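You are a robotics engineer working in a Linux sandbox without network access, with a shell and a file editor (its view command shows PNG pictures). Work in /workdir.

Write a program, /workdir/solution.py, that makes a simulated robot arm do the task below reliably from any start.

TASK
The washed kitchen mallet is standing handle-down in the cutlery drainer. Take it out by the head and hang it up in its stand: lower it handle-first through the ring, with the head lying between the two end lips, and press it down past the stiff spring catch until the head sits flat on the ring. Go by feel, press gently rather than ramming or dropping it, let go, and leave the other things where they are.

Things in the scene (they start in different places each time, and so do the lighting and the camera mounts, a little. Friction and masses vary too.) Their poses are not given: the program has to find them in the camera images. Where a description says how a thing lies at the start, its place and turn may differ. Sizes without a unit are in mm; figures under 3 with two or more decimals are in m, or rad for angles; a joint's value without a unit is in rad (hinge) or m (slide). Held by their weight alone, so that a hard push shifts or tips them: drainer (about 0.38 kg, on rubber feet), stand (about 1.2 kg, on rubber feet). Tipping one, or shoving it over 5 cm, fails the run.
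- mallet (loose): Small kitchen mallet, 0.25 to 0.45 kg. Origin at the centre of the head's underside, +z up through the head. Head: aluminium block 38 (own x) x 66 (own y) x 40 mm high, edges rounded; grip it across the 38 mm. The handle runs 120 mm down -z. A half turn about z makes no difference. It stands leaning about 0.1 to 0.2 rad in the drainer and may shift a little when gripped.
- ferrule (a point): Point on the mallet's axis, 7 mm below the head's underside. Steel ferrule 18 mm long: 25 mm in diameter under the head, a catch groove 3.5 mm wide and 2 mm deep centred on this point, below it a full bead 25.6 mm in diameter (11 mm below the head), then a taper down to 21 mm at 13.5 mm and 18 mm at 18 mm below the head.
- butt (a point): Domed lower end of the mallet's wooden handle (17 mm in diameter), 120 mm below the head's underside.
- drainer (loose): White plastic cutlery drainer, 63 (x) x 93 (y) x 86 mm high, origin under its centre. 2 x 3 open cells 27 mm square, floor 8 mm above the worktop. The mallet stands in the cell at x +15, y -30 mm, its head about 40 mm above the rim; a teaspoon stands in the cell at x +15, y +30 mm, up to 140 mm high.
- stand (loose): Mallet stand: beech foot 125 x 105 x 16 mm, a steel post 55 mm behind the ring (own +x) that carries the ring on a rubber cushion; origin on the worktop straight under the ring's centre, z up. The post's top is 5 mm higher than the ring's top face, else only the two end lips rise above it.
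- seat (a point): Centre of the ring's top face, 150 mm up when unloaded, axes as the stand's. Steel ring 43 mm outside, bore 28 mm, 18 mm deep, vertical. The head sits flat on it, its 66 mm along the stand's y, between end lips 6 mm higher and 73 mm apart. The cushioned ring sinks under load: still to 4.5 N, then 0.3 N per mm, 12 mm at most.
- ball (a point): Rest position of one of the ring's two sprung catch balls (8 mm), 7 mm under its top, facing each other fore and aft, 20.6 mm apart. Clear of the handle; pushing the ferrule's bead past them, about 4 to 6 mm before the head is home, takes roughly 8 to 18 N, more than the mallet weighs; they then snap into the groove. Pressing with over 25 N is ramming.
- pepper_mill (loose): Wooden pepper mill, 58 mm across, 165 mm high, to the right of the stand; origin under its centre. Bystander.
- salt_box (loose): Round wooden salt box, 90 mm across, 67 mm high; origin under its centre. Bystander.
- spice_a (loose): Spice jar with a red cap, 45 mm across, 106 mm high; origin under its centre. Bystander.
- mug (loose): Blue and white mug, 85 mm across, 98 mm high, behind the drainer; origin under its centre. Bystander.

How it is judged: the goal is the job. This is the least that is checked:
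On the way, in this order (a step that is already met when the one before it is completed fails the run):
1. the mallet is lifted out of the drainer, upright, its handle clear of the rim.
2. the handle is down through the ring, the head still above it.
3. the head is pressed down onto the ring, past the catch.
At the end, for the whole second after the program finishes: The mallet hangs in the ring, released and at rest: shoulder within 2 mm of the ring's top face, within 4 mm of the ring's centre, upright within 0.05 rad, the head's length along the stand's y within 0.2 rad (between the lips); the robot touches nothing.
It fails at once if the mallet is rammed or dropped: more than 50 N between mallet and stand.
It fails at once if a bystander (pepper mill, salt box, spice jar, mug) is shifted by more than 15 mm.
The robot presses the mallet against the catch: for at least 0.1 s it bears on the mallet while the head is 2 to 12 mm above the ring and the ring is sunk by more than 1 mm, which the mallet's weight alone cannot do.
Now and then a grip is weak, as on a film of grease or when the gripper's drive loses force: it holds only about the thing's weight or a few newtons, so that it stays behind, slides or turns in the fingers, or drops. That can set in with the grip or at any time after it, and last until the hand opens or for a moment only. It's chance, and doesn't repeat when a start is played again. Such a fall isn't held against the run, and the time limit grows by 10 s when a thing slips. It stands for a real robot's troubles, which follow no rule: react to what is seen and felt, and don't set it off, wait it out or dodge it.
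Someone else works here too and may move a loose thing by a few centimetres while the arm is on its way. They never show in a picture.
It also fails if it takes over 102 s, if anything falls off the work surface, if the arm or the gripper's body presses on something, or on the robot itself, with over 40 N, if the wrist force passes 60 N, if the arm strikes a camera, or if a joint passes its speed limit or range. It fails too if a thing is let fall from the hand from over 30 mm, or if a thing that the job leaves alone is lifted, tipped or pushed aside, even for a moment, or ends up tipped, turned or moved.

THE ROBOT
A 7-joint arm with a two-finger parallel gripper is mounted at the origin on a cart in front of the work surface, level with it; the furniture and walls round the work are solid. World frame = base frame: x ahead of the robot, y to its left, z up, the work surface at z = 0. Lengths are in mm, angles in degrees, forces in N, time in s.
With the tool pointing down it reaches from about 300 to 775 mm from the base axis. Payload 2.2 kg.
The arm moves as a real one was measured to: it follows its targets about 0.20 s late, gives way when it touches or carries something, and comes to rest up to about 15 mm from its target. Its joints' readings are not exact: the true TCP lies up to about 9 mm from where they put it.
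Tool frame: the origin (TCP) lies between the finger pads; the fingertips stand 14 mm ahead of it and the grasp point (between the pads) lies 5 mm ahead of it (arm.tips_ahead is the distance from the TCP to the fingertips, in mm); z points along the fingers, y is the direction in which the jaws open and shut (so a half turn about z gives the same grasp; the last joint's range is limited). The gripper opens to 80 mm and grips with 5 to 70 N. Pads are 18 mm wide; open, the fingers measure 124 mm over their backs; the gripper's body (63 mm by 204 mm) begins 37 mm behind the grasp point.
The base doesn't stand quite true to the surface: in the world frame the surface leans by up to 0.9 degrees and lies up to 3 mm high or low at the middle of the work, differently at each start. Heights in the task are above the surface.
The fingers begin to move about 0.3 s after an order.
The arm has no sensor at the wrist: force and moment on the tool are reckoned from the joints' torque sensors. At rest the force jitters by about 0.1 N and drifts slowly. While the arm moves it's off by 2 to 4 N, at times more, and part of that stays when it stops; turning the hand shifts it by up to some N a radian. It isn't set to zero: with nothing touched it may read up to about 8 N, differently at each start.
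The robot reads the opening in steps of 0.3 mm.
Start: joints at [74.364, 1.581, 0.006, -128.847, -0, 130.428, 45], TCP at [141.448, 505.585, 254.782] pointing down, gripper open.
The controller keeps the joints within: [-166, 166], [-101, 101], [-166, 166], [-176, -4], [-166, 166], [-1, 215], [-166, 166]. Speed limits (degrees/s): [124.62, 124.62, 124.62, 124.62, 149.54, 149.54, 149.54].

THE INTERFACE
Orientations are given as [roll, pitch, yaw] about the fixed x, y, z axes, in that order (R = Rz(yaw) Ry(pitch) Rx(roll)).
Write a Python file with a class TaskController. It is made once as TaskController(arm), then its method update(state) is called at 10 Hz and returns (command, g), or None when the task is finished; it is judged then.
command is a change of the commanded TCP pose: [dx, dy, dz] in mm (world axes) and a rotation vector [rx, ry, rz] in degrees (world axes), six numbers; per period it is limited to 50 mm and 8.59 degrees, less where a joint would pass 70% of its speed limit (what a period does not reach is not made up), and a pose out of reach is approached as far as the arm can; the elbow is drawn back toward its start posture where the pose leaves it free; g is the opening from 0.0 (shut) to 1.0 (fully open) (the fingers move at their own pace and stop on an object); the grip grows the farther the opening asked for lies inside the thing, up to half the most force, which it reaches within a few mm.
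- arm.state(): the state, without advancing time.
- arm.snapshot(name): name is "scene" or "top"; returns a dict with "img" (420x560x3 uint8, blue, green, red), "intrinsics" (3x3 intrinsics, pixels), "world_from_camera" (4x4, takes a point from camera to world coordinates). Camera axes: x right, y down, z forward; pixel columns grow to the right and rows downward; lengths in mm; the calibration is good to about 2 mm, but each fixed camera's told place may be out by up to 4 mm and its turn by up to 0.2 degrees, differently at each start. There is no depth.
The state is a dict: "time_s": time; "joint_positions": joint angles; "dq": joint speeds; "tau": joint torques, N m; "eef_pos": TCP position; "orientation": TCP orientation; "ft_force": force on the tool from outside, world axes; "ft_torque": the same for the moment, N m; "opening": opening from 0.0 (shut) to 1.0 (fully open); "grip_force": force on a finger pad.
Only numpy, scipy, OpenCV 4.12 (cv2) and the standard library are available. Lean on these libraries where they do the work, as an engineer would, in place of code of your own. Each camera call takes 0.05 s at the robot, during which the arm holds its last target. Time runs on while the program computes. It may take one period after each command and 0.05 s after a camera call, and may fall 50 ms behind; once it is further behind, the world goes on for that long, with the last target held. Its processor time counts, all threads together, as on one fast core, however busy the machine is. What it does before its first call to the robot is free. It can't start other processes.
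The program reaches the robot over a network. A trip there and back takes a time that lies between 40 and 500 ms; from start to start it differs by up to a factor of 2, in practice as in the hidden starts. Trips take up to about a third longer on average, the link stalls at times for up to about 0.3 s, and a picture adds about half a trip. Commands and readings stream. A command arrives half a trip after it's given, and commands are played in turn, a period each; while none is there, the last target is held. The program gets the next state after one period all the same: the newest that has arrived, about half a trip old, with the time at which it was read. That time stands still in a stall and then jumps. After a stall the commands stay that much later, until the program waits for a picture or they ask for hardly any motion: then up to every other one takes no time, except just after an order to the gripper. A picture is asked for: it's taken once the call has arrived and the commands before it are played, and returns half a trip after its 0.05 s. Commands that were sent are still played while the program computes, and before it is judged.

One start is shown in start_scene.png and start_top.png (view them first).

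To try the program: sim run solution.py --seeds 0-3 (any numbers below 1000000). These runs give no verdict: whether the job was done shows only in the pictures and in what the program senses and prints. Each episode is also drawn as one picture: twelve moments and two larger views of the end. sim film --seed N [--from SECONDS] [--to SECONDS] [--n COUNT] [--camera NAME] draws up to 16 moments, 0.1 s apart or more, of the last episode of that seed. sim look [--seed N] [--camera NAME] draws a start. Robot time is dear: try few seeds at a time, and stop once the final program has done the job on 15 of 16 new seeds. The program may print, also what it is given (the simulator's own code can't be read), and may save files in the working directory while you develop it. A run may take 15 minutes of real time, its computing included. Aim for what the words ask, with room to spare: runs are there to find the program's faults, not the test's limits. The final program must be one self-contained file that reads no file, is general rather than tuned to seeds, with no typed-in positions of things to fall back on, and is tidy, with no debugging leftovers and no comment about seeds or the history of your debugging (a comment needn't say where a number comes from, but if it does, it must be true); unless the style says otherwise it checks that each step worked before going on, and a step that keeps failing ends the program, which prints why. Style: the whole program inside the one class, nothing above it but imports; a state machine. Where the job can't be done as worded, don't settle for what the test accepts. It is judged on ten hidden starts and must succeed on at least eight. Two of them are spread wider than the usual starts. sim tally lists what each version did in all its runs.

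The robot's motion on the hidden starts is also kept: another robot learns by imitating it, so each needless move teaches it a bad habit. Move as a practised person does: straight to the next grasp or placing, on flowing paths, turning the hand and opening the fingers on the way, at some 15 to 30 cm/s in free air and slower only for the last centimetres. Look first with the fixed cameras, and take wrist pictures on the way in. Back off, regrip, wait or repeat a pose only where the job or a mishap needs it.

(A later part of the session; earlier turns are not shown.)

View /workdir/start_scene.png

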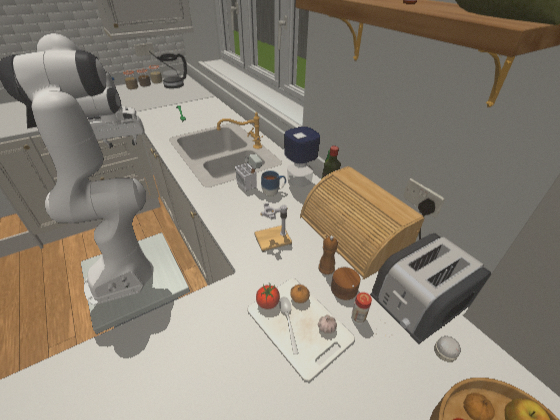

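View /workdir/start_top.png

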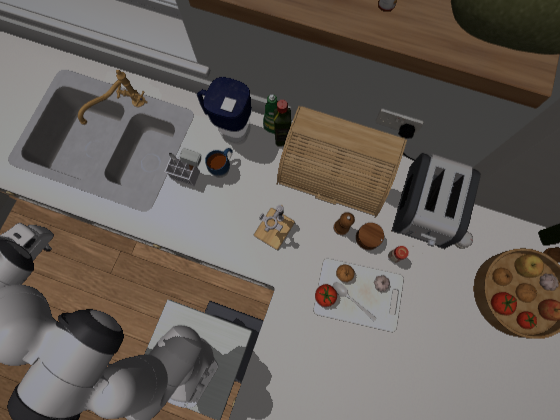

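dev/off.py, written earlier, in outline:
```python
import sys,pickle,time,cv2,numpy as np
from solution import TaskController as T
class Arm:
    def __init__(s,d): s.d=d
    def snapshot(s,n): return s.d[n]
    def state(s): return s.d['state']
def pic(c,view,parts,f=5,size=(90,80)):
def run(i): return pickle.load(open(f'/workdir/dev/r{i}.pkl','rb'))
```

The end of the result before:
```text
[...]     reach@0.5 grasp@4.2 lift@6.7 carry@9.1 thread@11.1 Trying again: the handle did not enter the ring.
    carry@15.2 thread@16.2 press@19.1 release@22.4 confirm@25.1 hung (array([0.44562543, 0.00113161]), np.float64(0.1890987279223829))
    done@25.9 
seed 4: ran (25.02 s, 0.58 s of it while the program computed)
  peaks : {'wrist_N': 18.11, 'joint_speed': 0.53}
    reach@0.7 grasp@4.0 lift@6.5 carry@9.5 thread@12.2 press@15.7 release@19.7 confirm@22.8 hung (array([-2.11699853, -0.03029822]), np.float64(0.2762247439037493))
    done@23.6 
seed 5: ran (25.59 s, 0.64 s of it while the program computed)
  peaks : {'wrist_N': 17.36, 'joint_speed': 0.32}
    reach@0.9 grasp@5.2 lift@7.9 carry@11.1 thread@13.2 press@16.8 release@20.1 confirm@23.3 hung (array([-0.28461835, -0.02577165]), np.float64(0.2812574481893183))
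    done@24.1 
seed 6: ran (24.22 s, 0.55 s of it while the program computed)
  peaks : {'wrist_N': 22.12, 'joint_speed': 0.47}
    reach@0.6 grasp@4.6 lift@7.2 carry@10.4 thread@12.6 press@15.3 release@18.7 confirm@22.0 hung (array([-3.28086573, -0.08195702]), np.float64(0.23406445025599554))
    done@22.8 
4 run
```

```bash
cd /workdir/dev; cat > tr.py <<'E'
from off import *
r=run(sys.argv[1]); t0,t1=float(sys.argv[2]),float(sys.argv[3]); n=int(sys.argv[4]) if len(sys.argv)>4 else 1
np.set_printoptions(precision=1)
c=T(None)
for l in r['log'][::n]:
    st=l['st']
    if t0<=st['time_s']<=t1:
        c.reading=st; e=c.difference(l['goal'],c.tcp()); e[3:]*=57.3
        print('%.1f %-7s'%(st['time_s'],l['state']),st['eef_pos'],'e',e,'off',l['off'],'F',st['ft_force'],'%.0f %.0f'%(st['opening']*80,st['grip_force']),'trim',l['trim'][:3])
E
cat > lk.py <<'E'
from off import *
rows=[]
for i in sys.argv[1:]:
    r=run(i); L=r['looks']; row=[]
    for j,(v,k) in enumerate(L):
        nxt=L[j+1][1] if j+1<len(L) else r['end']
        c=restore(nxt); c.reading=k['reading']
        sp=np.linalg.norm(c.jacobian()[:3]@np.radians(c.reading['dq']))
        print(i,k['state'],'v %.0f'%sp,'stand',c.stand,'bias',c.bias,'hold',c.hold,None if c.hold is None else np.sqrt(np.diag(c.hold_cov)))
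        if k['state']=='reach': row.append(pic(c,v['scene'],c.hand_scene(c.bias),3,(80,64)))
        if k['state'] in('lift','carry') and len(row)<5:
            for n in v: row.append(pic(c,v[n],c.held_scene(c.hold),3,(80,64)))
    row=(row+[row[0]*0]*5)[:5]; rows.append(np.hstack(row))
cv2.imwrite('z.png',np.vstack(rows))
E
python3 lk.py 3 4 5 6; python3 tr.py 3 9 24
```

View /workdir/dev/z.png

```text
3 survey v 1 stand [ 437.55 -116.03   -0.52   -0.03] bias [0. 0. 0.] hold None None
3 reach v 10 stand [ 437.55 -116.03   -0.52   -0.03] bias [-4.48  1.47  6.03] hold [ -4.48   1.47   6.03   1.2  -29.41  -0.01   0.  ] [1.38 1.93 1.62 2.68 2.58 0.06 0.01]
3 lift v 0 stand [ 437.55 -116.03   -0.52   -0.03] bias [-4.48  1.47  6.03] hold [ -5.37  -1.07   3.41   2.85 -32.5    0.06   0.02] [0.7  1.32 0.86 1.4  1.34 0.01 0.01]
3 carry v 9 stand [ 421.9  -102.74   -0.52    0.03] bias [-4.48  1.47  6.03] hold [ -4.27  -1.34   4.57   5.3  -36.69   0.09   0.01] [0.5  1.   0.76 0.89 0.87 0.01 0.  ]
3 carry v 8 stand [423.84 -95.85  -0.52  -0.03] bias [-4.48  1.47  6.03] hold [ -5.28   0.57   2.47   5.32 -31.69   0.05   0.01] [0.57 1.16 0.88 0.85 0.95 0.01 0.  ]
3 release v 1 stand [423.84 -95.85  -0.52  -0.03] bias [-4.48  1.47  6.03] hold [ -5.28   0.57   2.47   5.32 -31.69   0.05   0.01] [0.57 1.16 0.88 0.85 0.95 0.01 0.  ]
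3 confirm v 30 stand [423.84 -95.85  -0.52  -0.03] bias [-4.48  1.47  6.03] hold [ -5.28   0.57   2.47   5.32 -31.69   0.05   0.01] [0.57 1.16 0.88 0.85 0.95 0.01 0.  ]
4 survey v 1 stand [ 541.96 -175.45    0.23   -0.44] bias [0. 0. 0.] hold None None
4 reach v 20 stand [ 541.96 -175.45    0.23   -0.44] bias [-2.75  4.17  4.76] hold [ -2.75   4.17   4.76  -1.49 -31.84  -0.01   0.  ] [1.9  3.07 2.19 3.48 3.04 0.06 0.01]
4 lift v 1 stand [ 541.96 -175.45    0.23   -0.44] bias [-2.75  4.17  4.76] hold [ -4.54   8.21   8.72  -4.21 -34.94  -0.03   0.01] [0.74 1.67 1.11 2.26 1.52 0.02 0.01]
4 carry v 11 stand [ 541.96 -175.45    0.23   -0.44] bias [-2.75  4.17  4.76] hold [ -4.69   6.69   6.46  -3.17 -30.31  -0.01   0.01] [0.5  0.73 0.63 1.07 1.09 0.01 0.  ]
4 release v 1 stand [ 541.96 -175.45    0.23   -0.44] bias [-2.75  4.17  4.76] hold [ -4.69   6.69   6.46  -3.17 -30.31  -0.01   0.01] [0.5  0.73 0.63 1.07 1.09 0.01 0.  ]
4 confirm v 16 stand [ 541.96 -175.45    0.23   -0.44] bias [-2.75  4.17  4.76] hold [ -4.69   6.69   6.46  -3.17 -30.31  -0.01   0.01] [0.5  0.73 0.63 1.07 1.09 0.01 0.  ]
5 survey v 1 stand [440.32 -96.22  -0.05  -0.28] bias [0. 0. 0.] hold None None
5 reach v 3 stand [440.32 -96.22  -0.05  -0.28] bias [-2.73  7.75  2.37] hold [ -2.73   7.75   2.37   1.64 -34.15   0.     0.  ] [1.41 1.92 1.61 2.7  2.61 0.06 0.01]
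5 lift v 2 stand [440.32 -96.22  -0.05  -0.28] bias [-2.73  7.75  2.37] hold [ -5.18   7.9   -1.56   1.03 -29.17  -0.     0.03] [0.5  0.69 0.55 0.99 0.79 0.01 0.  ]
5 carry v 5 stand [440.32 -96.22  -0.05  -0.28] bias [-2.73  7.75  2.37] hold [ -3.21   7.44  -2.35   1.29 -27.28  -0.02   0.04] [0.44 0.76 0.6  0.79 0.71 0.01 0.  ]
5 release v 1 stand [440.32 -96.22  -0.05  -0.28] bias [-2.73  7.75  2.37] hold [ -3.21   7.44  -2.35   1.29 -27.28  -0.02   0.04] [0.44 0.76 0.6  0.79 0.71 0.01 0.  ]
5 confirm v 15 stand [440.32 -96.22  -0.05  -0.28] bias [-2.73  7.75  2.37] hold [ -3.21   7.44  -2.35   1.29 -27.28  -0.02   0.04] [0.44 0.76 0.6  0.79 0.71 0.01 0.  ]
6 survey v 1 stand [474.05 -76.67   0.65  -0.16] bias [0. 0. 0.] hold None None
6 reach v 24 stand [474.05 -76.67   0.65  -0.16] bias [-0.63  7.3  -0.95] hold [ -0.63   7.3   -0.95   3.12 -31.35  -0.01   0.  ] [1.35 1.93 1.58 2.5  2.49 0.06 0.01]
6 lift v 1 stand [474.05 -76.67   0.65  -0.16] bias [-0.63  7.3  -0.95] hold [ -2.43   7.55  -2.94   3.74 -31.31  -0.01   0.01] [0.65 1.51 0.96 1.6  1.09 0.01 0.  ]
6 carry v 27 stand [474.05 -76.67   0.65  -0.16] bias [-0.63  7.3  -0.95] hold [ -3.62   9.56  -5.78   3.06 -30.63  -0.01   0.01] [0.64 1.1  0.88 1.03 0.87 0.01 0.  ]
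6 release v 1 stand [474.05 -76.67   0.65  -0.16] bias [-0.63  7.3  -0.95] hold [ -3.62   9.56  -5.78   3.06 -30.63  -0.01   0.01] [0.64 1.1  0.88 1.03 0.87 0.01 0.  ]
6 confirm v 14 stand [474.05 -76.67   0.65  -0.16] bias [-0.63  7.3  -0.95] hold [ -3.62   9.56  -5.78   3.06 -30.63  -0.01   0.01] [0.64 1.1  0.88 1.03 0.87 0.01 0.  ]
9.2 carry   [465.1  29.7 323.7] e [-0.1 -3.5 -2.7 -0.3 -0.   0.2] off [ 19.9 158.8  25.7] F [ 1.7  1.2 -4.5] 38 35 trim [-0.9 -0.8  4.4]
9.4 carry   [465.1  29.7 323.7] e [ -2.  -15.9   1.3  -0.7  -0.1   0.2] off [ 20.  158.8  25.7] F [ 1.6  1.3 -4.6] 38 35 trim [-0.8 -0.7  3.6]
9.5 carry   [465.1  29.6 323.7] e [ -5.1 -35.9   5.4  -1.2  -0.2   0.2] off [ 20.  158.8  25.7] F [ 1.7  1.3 -4.5] 38 35 trim [-0.8 -0.9  3.1]
9.6 carry   [465.1  29.5 323.7] e [ -8.9 -60.8   8.9  -1.8  -0.4   0.2] off [ 20.  158.5  25.7] F [ 1.6  1.7 -4.4] 38 35 trim [-0.8 -1.1  2.7]
9.7 carry   [465.2  27.  323.6] e [-13.  -84.2  10.9  -2.3  -0.5   0.3] off [ 20.1 155.4  25.7] F [ 1.5  1.5 -3.4] 38 35 trim [-0.8 -1.1  2.6]
9.8 carry   [464.7  20.5 323.6] e [ -16.3 -103.    11.2   -2.5   -0.8    0.1] off [ 19.1 147.6  25.5] F [ 1.9  1.2 -4.6] 38 35 trim [-0.8 -1.1  2.6]
9.9 carry   [463.7  13.7 323.6] e [ -18.4 -116.4    9.1   -2.6   -1.2   -0.1] off [ 17.4 139.9  25.4] F [ 2.4  1.7 -2.9] 38 35 trim [-0.8 -1.1  2.6]
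10.0 carry   [460.2  -3.2 322.7] e [ -16.9 -111.6    5.4   -2.3   -1.7   -0.3] off [ 12.6 121.2  24.5] F [ 2.   2.4 -3.4] 38 35 trim [-0.8 -1.1  2.7]
10.1 carry   [456.7 -26.7 323.1] e [-13.9 -91.    0.2  -1.8  -1.9  -0.3] off [ 8.7 95.9 24.8] F [ 2.2  1.4 -4.9] 38 35 trim [-0.8 -1.1  2.9]
10.2 carry   [453.1 -52.  324.8] e [-10.3 -65.8  -2.3  -1.3  -1.8  -0.2] off [ 5.4 69.2 26.4] F [ 2.3 -0.1 -4.2] 38 35 trim [-0.8 -1.1  3.2]
10.3 carry   [448.3 -79.4 326.9] e [ -5.4 -38.4  -4.3  -0.8  -1.7  -0.1] off [ 0.9 40.5 28.5] F [ 1.6 -1.2 -3.6] 38 35 trim [-0.8 -1.3  3.7]
10.4 carry   [ 444.4 -102.2  328.3] e [ -1.5 -15.6  -5.7  -0.5  -1.4   0.1] off [-2.1 16.9 29.8] F [ 1.  -0.9 -5.7] 38 35 trim [-0.8 -1.7  4.2]
10.5 carry   [ 441.8 -119.4  326.4] e [ 1.   1.6 -3.8 -0.3 -0.7  0.1] off [-2.8 -0.9 27.8] F [ 0.8 -1.2 -2.1] 38 35 trim [-0.7 -1.4  4. ]
10.6 carry   [ 440.1 -122.9  323.4] e [ 2.7  5.1 -0.9 -0.2 -0.6  0.1] off [-4.4 -4.6 24.9] F [ 1.3  0.7 -4.1] 38 35 trim [-0.3 -0.7  3.9]
10.7 thread  [ 438.8 -123.1  320.3] e [ 3.9  5.4  2.1 -0.2 -0.7  0. ] off [15.  -8.4 18.9] F [ 1.5 -0.2 -5.2] 38 35 trim [-0.  -0.6  4.2]
11.3 thread  [ 440.9 -118.4  320.5] e [ 0.8  1.3  1.4  0.2 -0.3 -0.5] off [15.3 -7.9 19.1] F [ 1.7 -0.  -4.2] 38 35 trim [ 0.2 -0.5  4.4]
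11.4 thread  [ 440.9 -118.5  320.5] e [-1.3  2.9 -0.1  0.  -0.2 -0. ] off [15.3 -8.1 19.1] F [ 1.7 -0.2 -4.1] 38 35 trim [ 0.4 -0.4  4.7]
11.5 thread  [ 440.9 -118.6  320.5] e [-4.5  5.1 -2.2 -0.3 -0.1  0.6] off [15.3 -8.2 19.1] F [ 1.5  0.  -4.5] 38 35 trim [ 0.6 -0.2  4.9]
11.6 thread  [ 440.9 -118.6  320.6] e [-8.2  7.6 -4.7 -0.7 -0.   1.3] off [15.4 -8.2 19.1] F [ 1.3  0.1 -4.5] 38 35 trim [ 0.8 -0.   5.1]
11.7 thread  [ 441.1 -118.2  320.7] e [-11.6   9.3  -6.9  -0.9   0.1   1.8] off [15.6 -8.  19.3] F [ 1.2 -0.2 -4.5] 38 35 trim [0.8 0.1 5.2]
11.8 thread  [ 441.3 -116.1  320.1] e [-13.9   8.6  -7.8  -1.    0.1   1.9] off [15.6 -6.4 18.7] F [ 1.1 -0.6 -4.6] 38 35 trim [0.7 0.1 5.3]
11.9 thread  [ 440.5 -113.   318.6] e [-14.1   6.2  -6.9  -1.    0.1   1.7] off [14.6 -3.6 17.1] F [ 2.3  0.3 -5.4] 38 35 trim [ 0.5 -0.1  5.4]
12.0 thread  [ 438.6 -109.2  316.3] e [-12.3   2.5  -4.7  -0.9  -0.    1.3] off [12.4 -0.1 14.8] F [ 1.7  0.6 -4.4] 38 35 trim [ 0.1 -0.5  5.6]
12.1 thread  [ 435.9 -105.6  313.9] e [-9.6 -1.1 -2.3 -0.8 -0.1  0.8] off [ 9.3  3.1 12.4] F [ 2.5  0.3 -4.5] 38 35 trim [-0.4 -1.   5.7]
12.2 thread  [ 432.9 -103.1  312. ] e [-6.6 -3.6 -0.4 -0.6 -0.2  0.2] off [ 6.1  5.1 10.4] F [ 1.5  0.7 -4.4] 38 35 trim [-1.  -1.6  5.8]
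12.2 thread  [ 431.8 -102.4  311.5] e [-5.5 -4.3  0.2 -0.5 -0.2  0. ] off [4.9 5.7 9.9] F [ 2.2 -0.1 -4.8] 38 35 trim [-1.6 -2.2  5.9]
12.4 thread  [ 428.7 -101.5  310.7] e [-2.4 -5.2  0.9 -0.3 -0.2 -0.3] off [1.9 6.1 9.1] F [ 1.8 -0.4 -3.5] 38 35 trim [-1.9 -2.9  6. ]
12.5 thread  [ 427.3 -102.7  310.9] e [-1.  -4.   0.7 -0.3 -0.1 -0.4] off [0.7 4.8 9.3] F [ 1.1  0.5 -4.7] 38 35 trim [-2.1 -3.4  6.1]
12.6 thread  [ 426.4 -104.4  311.1] e [-0.1 -2.3  0.5 -0.2 -0.  -0.3] off [-0.1  2.9  9.5] F [ 2.1  1.1 -4.6] 38 35 trim [-2.1 -3.7  6.1]
12.7 thread  [ 425.3 -106.7  311.3] e [ 1.   0.   0.1 -0.2  0.  -0.2] off [-1.   0.5  9.7] F [ 1.3 -0.3 -4.9] 38 35 trim [-1.9 -3.7  6.2]
12.8 thread  [ 424.5 -108.6  311.4] e [ 1.8  1.9 -1.3 -0.2  0.  -0.1] off [-1.7 -1.5  9.8] F [ 0.5  0.4 -3.5] 38 35 trim [-1.7 -3.5  6.2]
12.9 thread  [ 424.  -109.9  311.4] e [ 2.3  3.2 -4.2 -0.1  0.1  0. ] off [-2.2 -2.9  9.8] F [ 0.5  1.1 -4.5] 38 35 trim [-1.4 -3.   6.2]
13.0 thread  [ 423.7 -110.7  311.5] e [ 2.6  4.  -8.2 -0.1  0.1  0.1] off [-2.3 -3.9  9.9] F [ 1.   0.8 -5.1] 38 35 trim [-1.1 -2.5  6.3]
13.1 thread  [ 423.6 -111.   311.5] e [  2.7   4.3 -12.1   0.    0.1   0.2] off [-2.4 -4.4  9.9] F [ 1.   0.8 -4.8] 38 35 trim [-0.7 -2.   6.3]
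13.2 thread  [ 423.3 -110.6  310.9] e [  3.    4.  -15.4   0.1   0.    0.1] off [-2.9 -4.2  9.2] F [ 1.4  1.  -4.6] 38 35 trim [-0.4 -1.5  6.2]
13.3 thread  [ 422.4 -109.8  309. ] e [  3.9   3.1 -17.5   0.1  -0.1   0. ] off [-4.2 -3.5  7.4] F [ 1.2  0.9 -4.3] 38 35 trim [ 0.1 -1.1  6.2]
13.4 thread  [ 421.3 -108.9  306.4] e [  5.    2.2 -18.8   0.2  -0.2  -0.1] off [-5.6 -2.7  4.8] F [ 2.   0.6 -5.3] 38 35 trim [ 0.6 -0.9  6.2]
13.5 thread  [ 420.4 -107.5  301.5] e [  5.9   0.8 -18.6   0.2  -0.4  -0.3] off [-7.  -1.4 -0.2] F [ 2.1  1.1 -3.5] 38 35 trim [ 1.2 -0.8  6.2]
13.6 thread  [ 420.3 -106.6  297.8] e [  6.   -0.1 -20.8   0.2  -0.4  -0.4] off [-7.3 -0.6 -3.9] F [ 2.3  0.2 -5.7] 38 35 trim [ 1.9 -0.8  6.2]
13.7 thread  [ 420.6 -105.8  293.2] e [  5.7  -0.9 -24.    0.3  -0.5  -0.5] off [-7.1  0.2 -8.4] F [ 2.2  0.8 -2.1] 38 35 trim [ 2.5 -0.9  6.2]
13.8 thread  [ 420.9 -105.9  291. ] e [  5.4  -0.8 -31.5   0.3  -0.5  -0.6] off [ -6.7  -0.  -10.6] F [-0.2 -1.4 -0.6] 38 35 trim [ 3.1 -1.   6.2]
13.8 thread  [ 421.1 -107.2  289.4] e [  5.2   0.5 -40.8   0.3  -0.4  -0.4] off [ -6.3  -1.4 -12.2] F [ 0.9 -2.5 -2. ] 38 35 trim [ 3.5 -0.9  6.1]
14.0 thread  [ 421.1 -109.8  285.7] e [  5.2   3.1 -48.1   0.3  -0.3  -0.1] off [ -6.   -4.  -15.9] F [-0.5 -0.1  2.3] 38 35 trim [ 3.9 -0.7  6.1]
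14.1 thread  [ 421.  -109.8  282.9] e [  5.2   3.1 -55.7   0.3  -0.2   0.2] off [ -8.8 -10.3 -18.7] F [-1.6  0.5  2.7] 38 35 trim [ 4.2 -0.5  6.1]
14.2 thread  [ 420.9 -109.7  276.7] e [  5.2   3.  -46.    0.3  -0.    0.5] off [ -8.4 -10.2 -24.9] F [-1.4  0.3  6.3] 38 35 trim [ 4.5 -0.4  6.1]
14.3 thread  [ 420.7 -110.2  274.2] e [  4.9   3.7 -35.2   0.3   0.    0.7] off [ -8.5 -10.8 -27.4] F [-7.7  1.3 18.9] 38 35 trim [ 4.8 -0.2  6.1]
14.4 thread  [ 420.8 -110.8  273.9] e [  4.1   4.4 -22.1   0.3   0.2   0.8] off [ -7.9 -11.5 -27.7] F [-9.2  1.5 25.5] 38 36 trim [5.4 0.2 6. ]
14.5 thread  [ 419.  -110.7  270.4] e [ 5.   4.5 -2.5  0.3  0.1  0.9] off [-10.2 -11.5 -31.3] F [-8.4  0.8  6.3] 38 36 trim [5.8 0.8 1.5]
14.6 thread  [ 415.9 -110.1  251.9] e [ 7.1  4.1 32.4 -0.  -0.1  0.9] off [-13.9 -10.2 -49.8] F [-2.2 -1.7 -5.2] 38 35 trim [6.4 1.1 1.5]
14.7 thread  [ 415.6 -110.5  239.7] e [ 6.5  4.6 60.6 -0.3 -0.7  0.9] off [-15.9  -9.9 -61.9] F [-3.1 -1.8 -5.5] 38 35 trim [6.9 1.3 1.5]
14.8 thread  [ 417.6 -111.   240.4] e [ 3.8  5.3 72.8 -0.3 -0.6  0.9] off [-13.7 -10.5 -61.2] F [-4.  -3.9 -6.3] 38 35 trim [7.1 1.4 1.5]
14.9 thread  [ 420.8 -110.9  248.4] e [ 0.1  5.3 73.1 -0.2 -0.3  0.8] off [ -9.8 -11.  -53.3] F [-3.1 -2.6 -6.2] 38 35 trim [7.3 1.5 1.5]
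14.9 thread  [ 421.3 -110.9  250. ] e [-0.5  5.3 74.9 -0.1 -0.3  0.8] off [ -9.3 -11.  -51.6] F [-3.  -2.2 -6.2] 38 35 trim [7.4 1.7 1.5]
14.9 thread  [ 421.3 -110.9  250. ] e [-0.5  5.3 75.4 -0.1 -0.3  0.8] off [ -9.3 -11.  -51.6] F [-3.  -2.2 -6.2] 38 35 trim [7.6 1.9 1.5]
15.2 carry   [ 424.6 -108.   288.7] e [-3.5  2.6 36.7  0.2 -0.3  0.4] off [ -5.9  -9.1 -12.9] F [-0.8 -1.2 -3.6] 38 35 trim [7.4 2.  1.6]
15.3 carry   [ 428.9 -106.7  305.3] e [-5.5  2.7 20.2  0.5  0.9  0.3] off [ 1.6 -8.2  3.7] F [ 1.7  0.4 -3.4] 38 35 trim [6.7 2.1 1.6]
15.4 carry   [ 431.1 -104.9  316.8] e [-4.4  3.   8.7  0.6  1.5  0.2] off [ 5.7 -6.6 15.2] F [ 2.3 -1.  -4.3] 38 35 trim [5.3 2.  2. ]
15.5 carry   [ 431.1 -104.3  320.7] e [-2.2  3.7  4.9  0.7  1.5  0.2] off [ 5.8 -6.  19.1] F [ 2.5 -0.5 -5.2] 38 35 trim [4.5 2.1 2.7]
15.6 carry   [ 430.9 -103.8  324.9] e [-1.6  3.5  0.8  0.7  1.4  0.2] off [ 5.6 -5.5 23.2] F [ 1.8  0.1 -4. ] 38 35 trim [4.1 2.4 2.8]
15.7 thread  [ 430.9 -103.6  325.9] e [-1.6  3.3 -0.4  0.7  1.4  0.1] off [-1.7 -7.2 23.9] F [ 3.3  0.  -4.1] 38 35 trim [4.1 1.9 3.2]
16.4 thread  [430.  -96.1 322.7] e [-0.6 -3.9  1.8  0.2  0.3 -0.4] off [-1.5 -6.9 23.9] F [ 1.5 -1.  -3.4] 38 35 trim [4.  1.4 3.5]
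16.5 thread  [430.1 -96.1 322.8] e [-0.2 -3.3 -0.5  0.5  0.3 -0.9] off [-1.5 -6.9 24. ] F [ 1.3 -1.  -3.2] 38 35 trim [3.9 0.8 3.9]
16.6 thread  [430.1 -96.1 322.8] e [ 0.3 -2.3 -3.8  0.9  0.2 -1.6] off [-1.5 -6.9 24. ] F [ 1.3 -0.9 -3.5] 38 35 trim [3.8 0.3 4.2]
16.7 thread  [430.  -96.  322.9] e [ 0.9 -1.4 -7.5  1.4  0.2 -2.3] off [-1.6 -6.7 24.1] F [ 0.9 -0.8 -3.5] 38 35 trim [ 3.7 -0.2  4.3]
16.8 thread  [430.1 -95.7 322.8] e [  1.3  -0.7 -10.7   1.7   0.2  -2.8] off [-1.6 -6.  24. ] F [ 0.6 -1.2 -3.6] 38 35 trim [ 3.7 -0.6  4.2]
16.9 thread  [430.2 -95.2 322.3] e [  1.6  -0.6 -12.4   1.8   0.2  -3.1] off [-1.5 -4.9 23.5] F [ 0.2 -0.6 -3.8] 38 35 trim [ 3.7 -1.1  4.1]
17.0 thread  [430.  -95.  320.5] e [  1.9  -0.4 -11.7   1.3   0.1  -2.6] off [-1.9 -3.2 21.7] F [ 0.6  0.3 -3.8] 38 35 trim [ 3.7 -1.5  3.9]
17.1 thread  [430.2 -95.2 318.6] e [ 1.7 -0.3 -9.9  0.9  0.  -1.7] off [-1.8 -2.2 19.8] F [ 1.8  0.4 -3.4] 38 35 trim [ 3.7 -1.8  3.8]
17.1 thread  [430.8 -95.2 316.8] e [ 1.1 -0.2 -8.3  0.6  0.  -1.1] off [-1.1 -1.5 18. ] F [ 2.4  1.  -2.6] 38 35 trim [ 3.8 -2.1  3.7]
17.3 thread  [432.3 -94.9 311.8] e [-0.4 -0.5 -4.6  0.1 -0.1 -0. ] off [ 0.1  0.3 13.1] F [ 2.8  0.4 -3.3] 38 35 trim [ 3.7 -2.2  3.5]
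17.4 thread  [432.8 -95.  308.6] e [-0.9 -0.4 -4.3 -0.2 -0.3  0.5] off [0.2 0.9 9.9] F [ 0.6  1.6 -2.7] 38 35 trim [ 3.6 -2.3  3.5]
17.5 thread  [433.1 -95.4 306.6] e [-1.1  0.  -6.2 -0.3 -0.4  0.7] off [0.1 0.8 7.9] F [ 1.3  1.1 -3.5] 38 35 trim [ 3.4 -2.3  3.8]
17.5 thread  [433.1 -95.8 305.9] e [-1.2  0.4 -9.4 -0.3 -0.5  0.8] off [0.1 0.4 7.2] F [ 1.4  1.  -4.2] 38 35 trim [ 3.3 -2.2  3.9]
17.7 thread  [432.6 -96.6 304.5] e [ -0.7   1.2 -11.9  -0.4  -0.6   0.9] off [-0.7 -0.2  5.8] F [ 2.   1.2 -3.1] 38 35 trim [ 3.2 -2.1  3.9]
17.8 thread  [431.7 -96.7 302. ] e [  0.2   1.3 -13.4  -0.4  -0.7   1. ] off [-2.  -0.2  3.4] F [ 2.1  0.9 -3.9] 38 35 trim [ 3.2 -1.9  3.9]
17.9 thread  [430.8 -96.5 298.4] e [  1.1   1.1 -13.7  -0.4  -0.8   1. ] off [-3.1  0.  -0.3] F [ 2.3  1.6 -3.9] 38 35 trim [ 3.3 -1.8  3.9]
18.0 thread  [430.3 -96.3 294.7] e [  1.7   0.9 -14.7  -0.4  -0.8   1. ] off [-3.6  0.3 -4. ] F [ 2.1  0.9 -3.2] 38 35 trim [ 3.5 -1.7  3.9]
18.1 thread  [430.  -96.2 290.9] e [  1.9   0.8 -16.9  -0.5  -0.7   0.9] off [-3.8  0.5 -7.7] F [ 1.8 -0.7 -4.1] 38 35 trim [ 3.7 -1.6  4. ]
18.2 thread  [430.4 -96.1 287. ] e [  1.5   0.7 -20.7  -0.5  -0.5   0.9] off [ -2.9   0.5 -11.7] F [ 4.  -0.9 -2.7] 38 35 trim [ 3.9 -1.6  4. ]
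18.3 thread  [431.4 -96.1 283.6] e [  0.5   0.7 -27.   -0.4  -0.2   0.8] off [ -1.    0.4 -15. ] F [ 4.1 -2.2 -2. ] 38 35 trim [ 3.9 -1.5  4. ]
18.4 thread  [431.9 -96.1 281.1] e [  0.    0.7 -35.4  -0.4  -0.1   0.8] off [ -0.1   0.4 -17.6] F [ 5.  -1.2 -2. ] 38 35 trim [ 3.9 -1.4  4. ]
18.5 thread  [432.  -95.9 275.4] e [ -0.1   0.5 -40.7  -0.4   0.1   0.8] off [  0.3   0.6 -23.3] F [ 3.4 -1.5 -3.8] 38 35 trim [ 3.9 -1.4  4. ]
18.6 thread  [431.8 -95.8 270.3] e [  0.1   0.4 -46.5  -0.4   0.1   0.7] off [  0.4   0.8 -28.3] F [ 3.3 -0.8 -3.5] 38 35 trim [ 3.9 -1.4  4. ]
18.7 thread  [431.5 -95.7 262.1] e [  0.4   0.3 -47.5  -0.4   0.2   0.5] off [  0.2   0.6 -36.6] F [ 2.4  1.  -4.2] 38 35 trim [ 4.  -1.3  4. ]
18.8 thread  [431.3 -95.8 254.4] e [  0.6   0.4 -46.6  -0.2   0.2   0.3] off [ -0.    0.2 -44.2] F [ 2.4  0.3 -3.7] 38 35 trim [ 4.  -1.3  4. ]
18.9 thread  [431.  -95.8 241.5] e [  0.9   0.3 -38.   -0.    0.2  -0.1] off [ -0.3  -0.2 -57.2] F [ 2.8  0.1 -3.3] 38 35 trim [ 4.  -1.3  3.9]
19.0 thread  [430.9 -95.6 230.6] e [  1.    0.2 -29.9   0.    0.2  -0.3] off [ -0.4  -0.2 -68.1] F [ 1.7 -0.3 -4.2] 38 35 trim [ 4.1 -1.3  3.9]
19.1 press   [430.9 -95.3 221.8] e [  1.   -0.1 -23.6   0.    0.2  -0.5] off [ -0.6  -0.  -76.9] F [ 3.3 -0.5 -3.8] 38 35 trim [ 4.1 -1.3  3.9]
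19.2 press   [430.9 -95.1 211.6] e [  1.   -0.3 -15.9   0.    0.1  -0.7] off [ -0.9   0.3 -87.1] F [ 2.6 -1.  -4.2] 38 35 trim [ 4.1 -1.3  3.9]
19.3 press   [430.9 -94.9 205. ] e [  1.   -0.5 -11.8  -0.   -0.   -0.8] off [ -1.1   0.5 -93.7] F [ 2.2 -0.8 -2.4] 38 35 trim [ 4.1 -1.3  3.9]
19.3 press   [430.9 -94.8 202.8] e [  1.   -0.6 -12.   -0.   -0.   -0.8] off [ -1.2   0.7 -95.9] F [ 2.5 -0.3 -2.6] 38 35 trim [ 4.1 -1.3  3.9]
19.5 press   [430.8 -94.6 197.1] e [ 1.1 -0.9 -8.8 -0.  -0.1 -0.8] off [  -1.5    1.  -101.6] F [ 2.3 -0.8 -4. ] 38 35 trim [ 4.1 -1.3  3.9]
19.6 press   [430.7 -94.4 194.6] e [ 1.2 -1.  -8.8 -0.1 -0.1 -0.9] off [  -1.6    1.2 -104.1] F [ 2.4 -1.1 -3.6] 38 35 trim [ 4.1 -1.3  3.9]
19.7 press   [430.6 -94.3 192.9] e [ 1.3 -1.1 -9.6 -0.1 -0.1 -0.9] off [  -1.6    1.3 -105.8] F [ 3.  -0.6 -3. ] 38 35 trim [ 4.1 -1.3  3.9]
19.8 press   [430.5 -94.2 191.4] e [  1.4  -1.2 -10.6  -0.1  -0.1  -0.9] off [  -1.6    1.4 -107.3] F [ 2.9 -0.1 -2.8] 38 35 trim [ 4.1 -1.3  3.9]
19.9 press   [430.1 -94.  188.3] e [  1.8  -1.4 -10.   -0.1  -0.1  -0.9] off [  -2.2    1.6 -110.4] F [ 3.3  0.9 -2.6] 38 35 trim [ 4.1 -1.3  3.9]
20.0 press   [430.3 -94.4 186.5] e [  1.6  -1.  -10.4  -0.   -0.   -0.9] off [  -1.7    1.1 -112.2] F [ 3.1  1.  -0.4] 38 35 trim [ 4.1 -1.3  3.9]
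20.1 press   [430.7 -95.1 185.5] e [  1.2  -0.3 -11.8   0.    0.1  -0.9] off [  -1.     0.2 -113.2] F [ 2.7  1.  -2.2] 38 35 trim [ 4.1 -1.3  3.9]
20.2 press   [431.1 -95.2 183.4] e [  0.8  -0.3 -12.    0.    0.2  -0.9] off [  -0.4    0.1 -115.3] F [ 3.1  0.  -1.4] 38 35 trim [ 4.1 -1.3  3.9]
20.3 press   [431.7 -95.2 181.5] e [  0.1  -0.2 -12.1   0.1   0.3  -0.9] off [   0.6    0.1 -117.2] F [ 0.6 -0.2  0.9] 38 35 trim [ 4.1 -1.3  3.9]
20.3 press   [431.8 -95.2 181. ] e [ -0.   -0.2 -13.5   0.1   0.3  -0.9] off [   0.6    0.1 -117.7] F [-0.3  0.2  1.5] 38 35 trim [ 4.1 -1.3  3.9]
20.5 press   [431.7 -95.1 180.2] e [ -0.1  -0.3 -14.7   0.1   0.4  -0.9] off [   0.8    0.  -118.5] F [0.3 0.5 1. ] 38 35 trim [ 4.1 -1.3  3.9]
20.6 press   [431.7 -95.1 179.4] e [ -0.1  -0.3 -15.9   0.1   0.5  -0.9] off [   0.9   -0.  -119.3] F [0.5 0.1 1.7] 38 35 trim [ 4.1 -1.3  3.9]
20.7 press   [431.7 -95.  177.8] e [ -0.2  -0.4 -16.    0.2   0.5  -0.9] off [   1.1   -0.  -120.9] F [ 0.6 -0.4  2.3] 38 35 trim [ 4.1 -1.3  3.9]
20.7 press   [431.8 -95.  176.7] e [ -0.3  -0.4 -16.7   0.2   0.6  -0.9] off [   1.2   -0.1 -122. ] F [ 0.1 -0.3  3.2] 38 35 trim [ 4.1 -1.3  3.9]
20.9 press   [431.8 -95.  174.8] e [ -0.4  -0.4 -16.6   0.2   0.6  -0.9] off [   1.4   -0.1 -123.9] F [ 0.4 -0.5  2.9] 38 35 trim [ 4.1 -1.3  3.9]
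21.0 press   [431.8 -95.  173.3] e [ -0.5  -0.4 -16.7   0.2   0.6  -0.9] off [   1.5   -0.1 -125.4] F [1.3 0.1 3.2] 38 35 trim [ 4.1 -1.3  3.9]
21.1 press   [431.8 -95.  171.8] e [ -0.5  -0.4 -16.9   0.2   0.7  -0.9] off [   1.6   -0.2 -126.9] F [ 0.8 -0.1  3.8] 38 35 trim [ 4.1 -1.3  3.9]
21.1 press   [431.8 -95.  170.8] e [ -0.6  -0.4 -17.5   0.2   0.7  -0.9] off [   1.7   -0.2 -127.9] F [ 0.4 -0.2  4.3] 38 35 trim [ 4.1 -1.3  3.9]
21.3 press   [431.8 -95.  169.5] e [ -0.7  -0.4 -17.6   0.3   0.7  -0.9] off [   1.8   -0.2 -129.3] F [ 0.2 -0.5  5.1] 38 35 trim [ 4.1 -1.3  3.9]
21.3 press   [431.9 -95.  168.6] e [ -0.8  -0.4 -18.1   0.3   0.8  -0.9] off [   1.9   -0.3 -130.1] F [ 0.5 -0.5  6.1] 38 35 trim [ 4.1 -1.3  3.9]
21.5 press   [431.8 -95.1 166.6] e [ -0.8  -0.3 -17.6   0.3   0.8  -0.9] off [   2.    -0.4 -132.2] F [0.8 1.4 4.5] 38 35 trim [ 4.1 -1.3  3.9]
21.6 press   [431.8 -94.9 164.5] e [ -0.8  -0.5 -17.    0.2   0.9  -0.9] off [   2.1   -0.1 -134.2] F [ 1.1 -1.3  4.6] 38 35 trim [ 4.1 -1.3  3.9]
21.6 press   [431.8 -94.9 163.1] e [ -0.8  -0.5 -17.2   0.2   0.9  -0.9] off [   2.1   -0.1 -135.6] F [ 0.7 -0.9  4.7] 38 35 trim [ 4.1 -1.3  3.9]
21.7 press   [431.9 -95.1 162.9] e [ -1.1  -0.3 -18.    0.2   0.9  -0.9] off [   2.3   -0.3 -135.8] F [-1.   0.3  8.6] 38 35 trim [ 4.1 -1.3  3.9]
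21.9 press   [431.9 -95.  162.8] e [ -1.5  -0.4 -18.7   0.3   0.9  -0.9] off [   2.3   -0.3 -135.9] F [-1.8 -0.  10.5] 38 35 trim [ 4.1 -1.3  3.9]
22.0 press   [431.9 -95.  162.8] e [ -1.9  -0.4 -19.2   0.3   1.   -0.9] off [   2.5   -0.4 -135.9] F [-2.4 -0.1 12. ] 38 35 trim [ 4.1 -1.3  3.9]
22.1 press   [432.  -95.1 162.7] e [ -2.4  -0.3 -19.6   0.3   1.   -0.9] off [   2.7   -0.5 -136. ] F [-3.   0.1 13. ] 38 35 trim [ 4.1 -1.3  3.9]
22.2 press   [432.  -95.1 162.7] e [ -3.   -0.3 -19.7   0.3   1.1  -0.9] off [   2.7   -0.6 -136. ] F [-3.7  0.2 14.9] 38 35 trim [ 4.1 -1.3  3.9]
22.3 press   [431.9 -95.1 162.6] e [ -3.5  -0.3 -19.7   0.3   1.1  -0.9] off [   2.8   -0.6 -136.1] F [-4.   0.6 16.1] 38 35 trim [ 4.1 -1.3  3.9]
22.4 release [431.9 -95.2 162.5] e [ -3.5  -0.2 -19.3   0.4   1.1  -0.9] off [   2.9   -0.7 -136.2] F [-4.2  0.7 16.6] 38 35 trim [ 4.1 -1.3  3.9]
22.5 release [431.8 -95.3 162.4] e [ -3.4  -0.1 -17.6   0.4   1.2  -0.9] off [   2.9   -0.8 -136.3] F [-4.4  1.1 17.3] 38 35 trim [ 4.1 -1.3  3.9]
22.6 release [431.8 -95.3 162.4] e [ -3.4  -0.1 -13.8   0.4   1.2  -0.9] off [   3.    -0.8 -136.3] F [-4.1  1.1 17. ] 38 35 trim [ 4.1 -1.3  3.9]
22.7 release [431.8 -95.3 162.4] e [-3.4 -0.1 -8.3  0.4  1.3 -0.9] off [   3.2   -0.8 -136.3] F [-3.8  1.1 16.1] 38 35 trim [ 4.1 -1.3  3.9]
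22.8 release [431.7 -95.3 162.5] e [-3.3 -0.2 -2.2  0.4  1.3 -0.9] off [   3.3   -0.8 -136.2] F [-3.2  1.1 15.6] 38 35 trim [ 4.1 -1.3  3.9]
22.9 release [431.7 -95.3 162.5] e [-3.3 -0.1  3.2  0.4  1.4 -0.9] off [   3.4   -0.9 -136.1] F [-2.4  1.6 12.6] 38 35 trim [ 4.1 -1.3  3.9]
23.0 release [431.7 -95.2 162.6] e [-3.3 -0.2  6.9  0.4  1.4 -0.9] off [   3.3   -0.8 -136.1] F [-0.5  1.7  9.7] 38 35 trim [ 4.1 -1.3  3.9]
23.1 release [431.6 -95.3 162.7] e [-3.2 -0.1  8.5  0.4  1.4 -0.9] off [   3.2   -0.8 -135.9] F [2.  2.2 5.7] 38 35 trim [ 4.1 -1.3  3.9]
23.1 release [431.6 -95.3 163.1] e [-3.2 -0.1  8.4  0.4  1.4 -0.9] off [   3.2   -0.9 -135.6] F [2.5 2.6 4.4] 38 35 trim [ 4.1 -1.3  3.9]
23.3 release [431.6 -95.2 166.3] e [-3.2 -0.2  5.2  0.4  1.3 -0.9] off [   2.2   -1.1 -123.4] F [3.  2.3 2.1] 38 35 trim [ 4.1 -1.3  3.9]
23.8 release [431.1 -95.  175.4] e [-2.7 -0.4 -3.9  0.6  1.2 -0.9] off [   2.3   -1.1 -123.3] F [ 3.6  0.5 -4.7] 38 35 trim [ 4.1 -1.3  3.9]
23.9 release [431.1 -94.9 175.4] e [-2.7 -0.5 -3.9  0.6  1.2 -0.9] off [   2.3   -1.  -123.3] F [ 3.5  0.4 -4.6] 38 35 trim [ 4.1 -1.3  3.9]
23.9 release [431.1 -95.  175.4] e [-2.7 -0.4 -3.9  0.6  1.2 -0.9] off [   2.3   -1.1 -123.3] F [ 3.6  0.4 -4.6] 38 35 trim [ 4.1 -1.3  3.9]
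```

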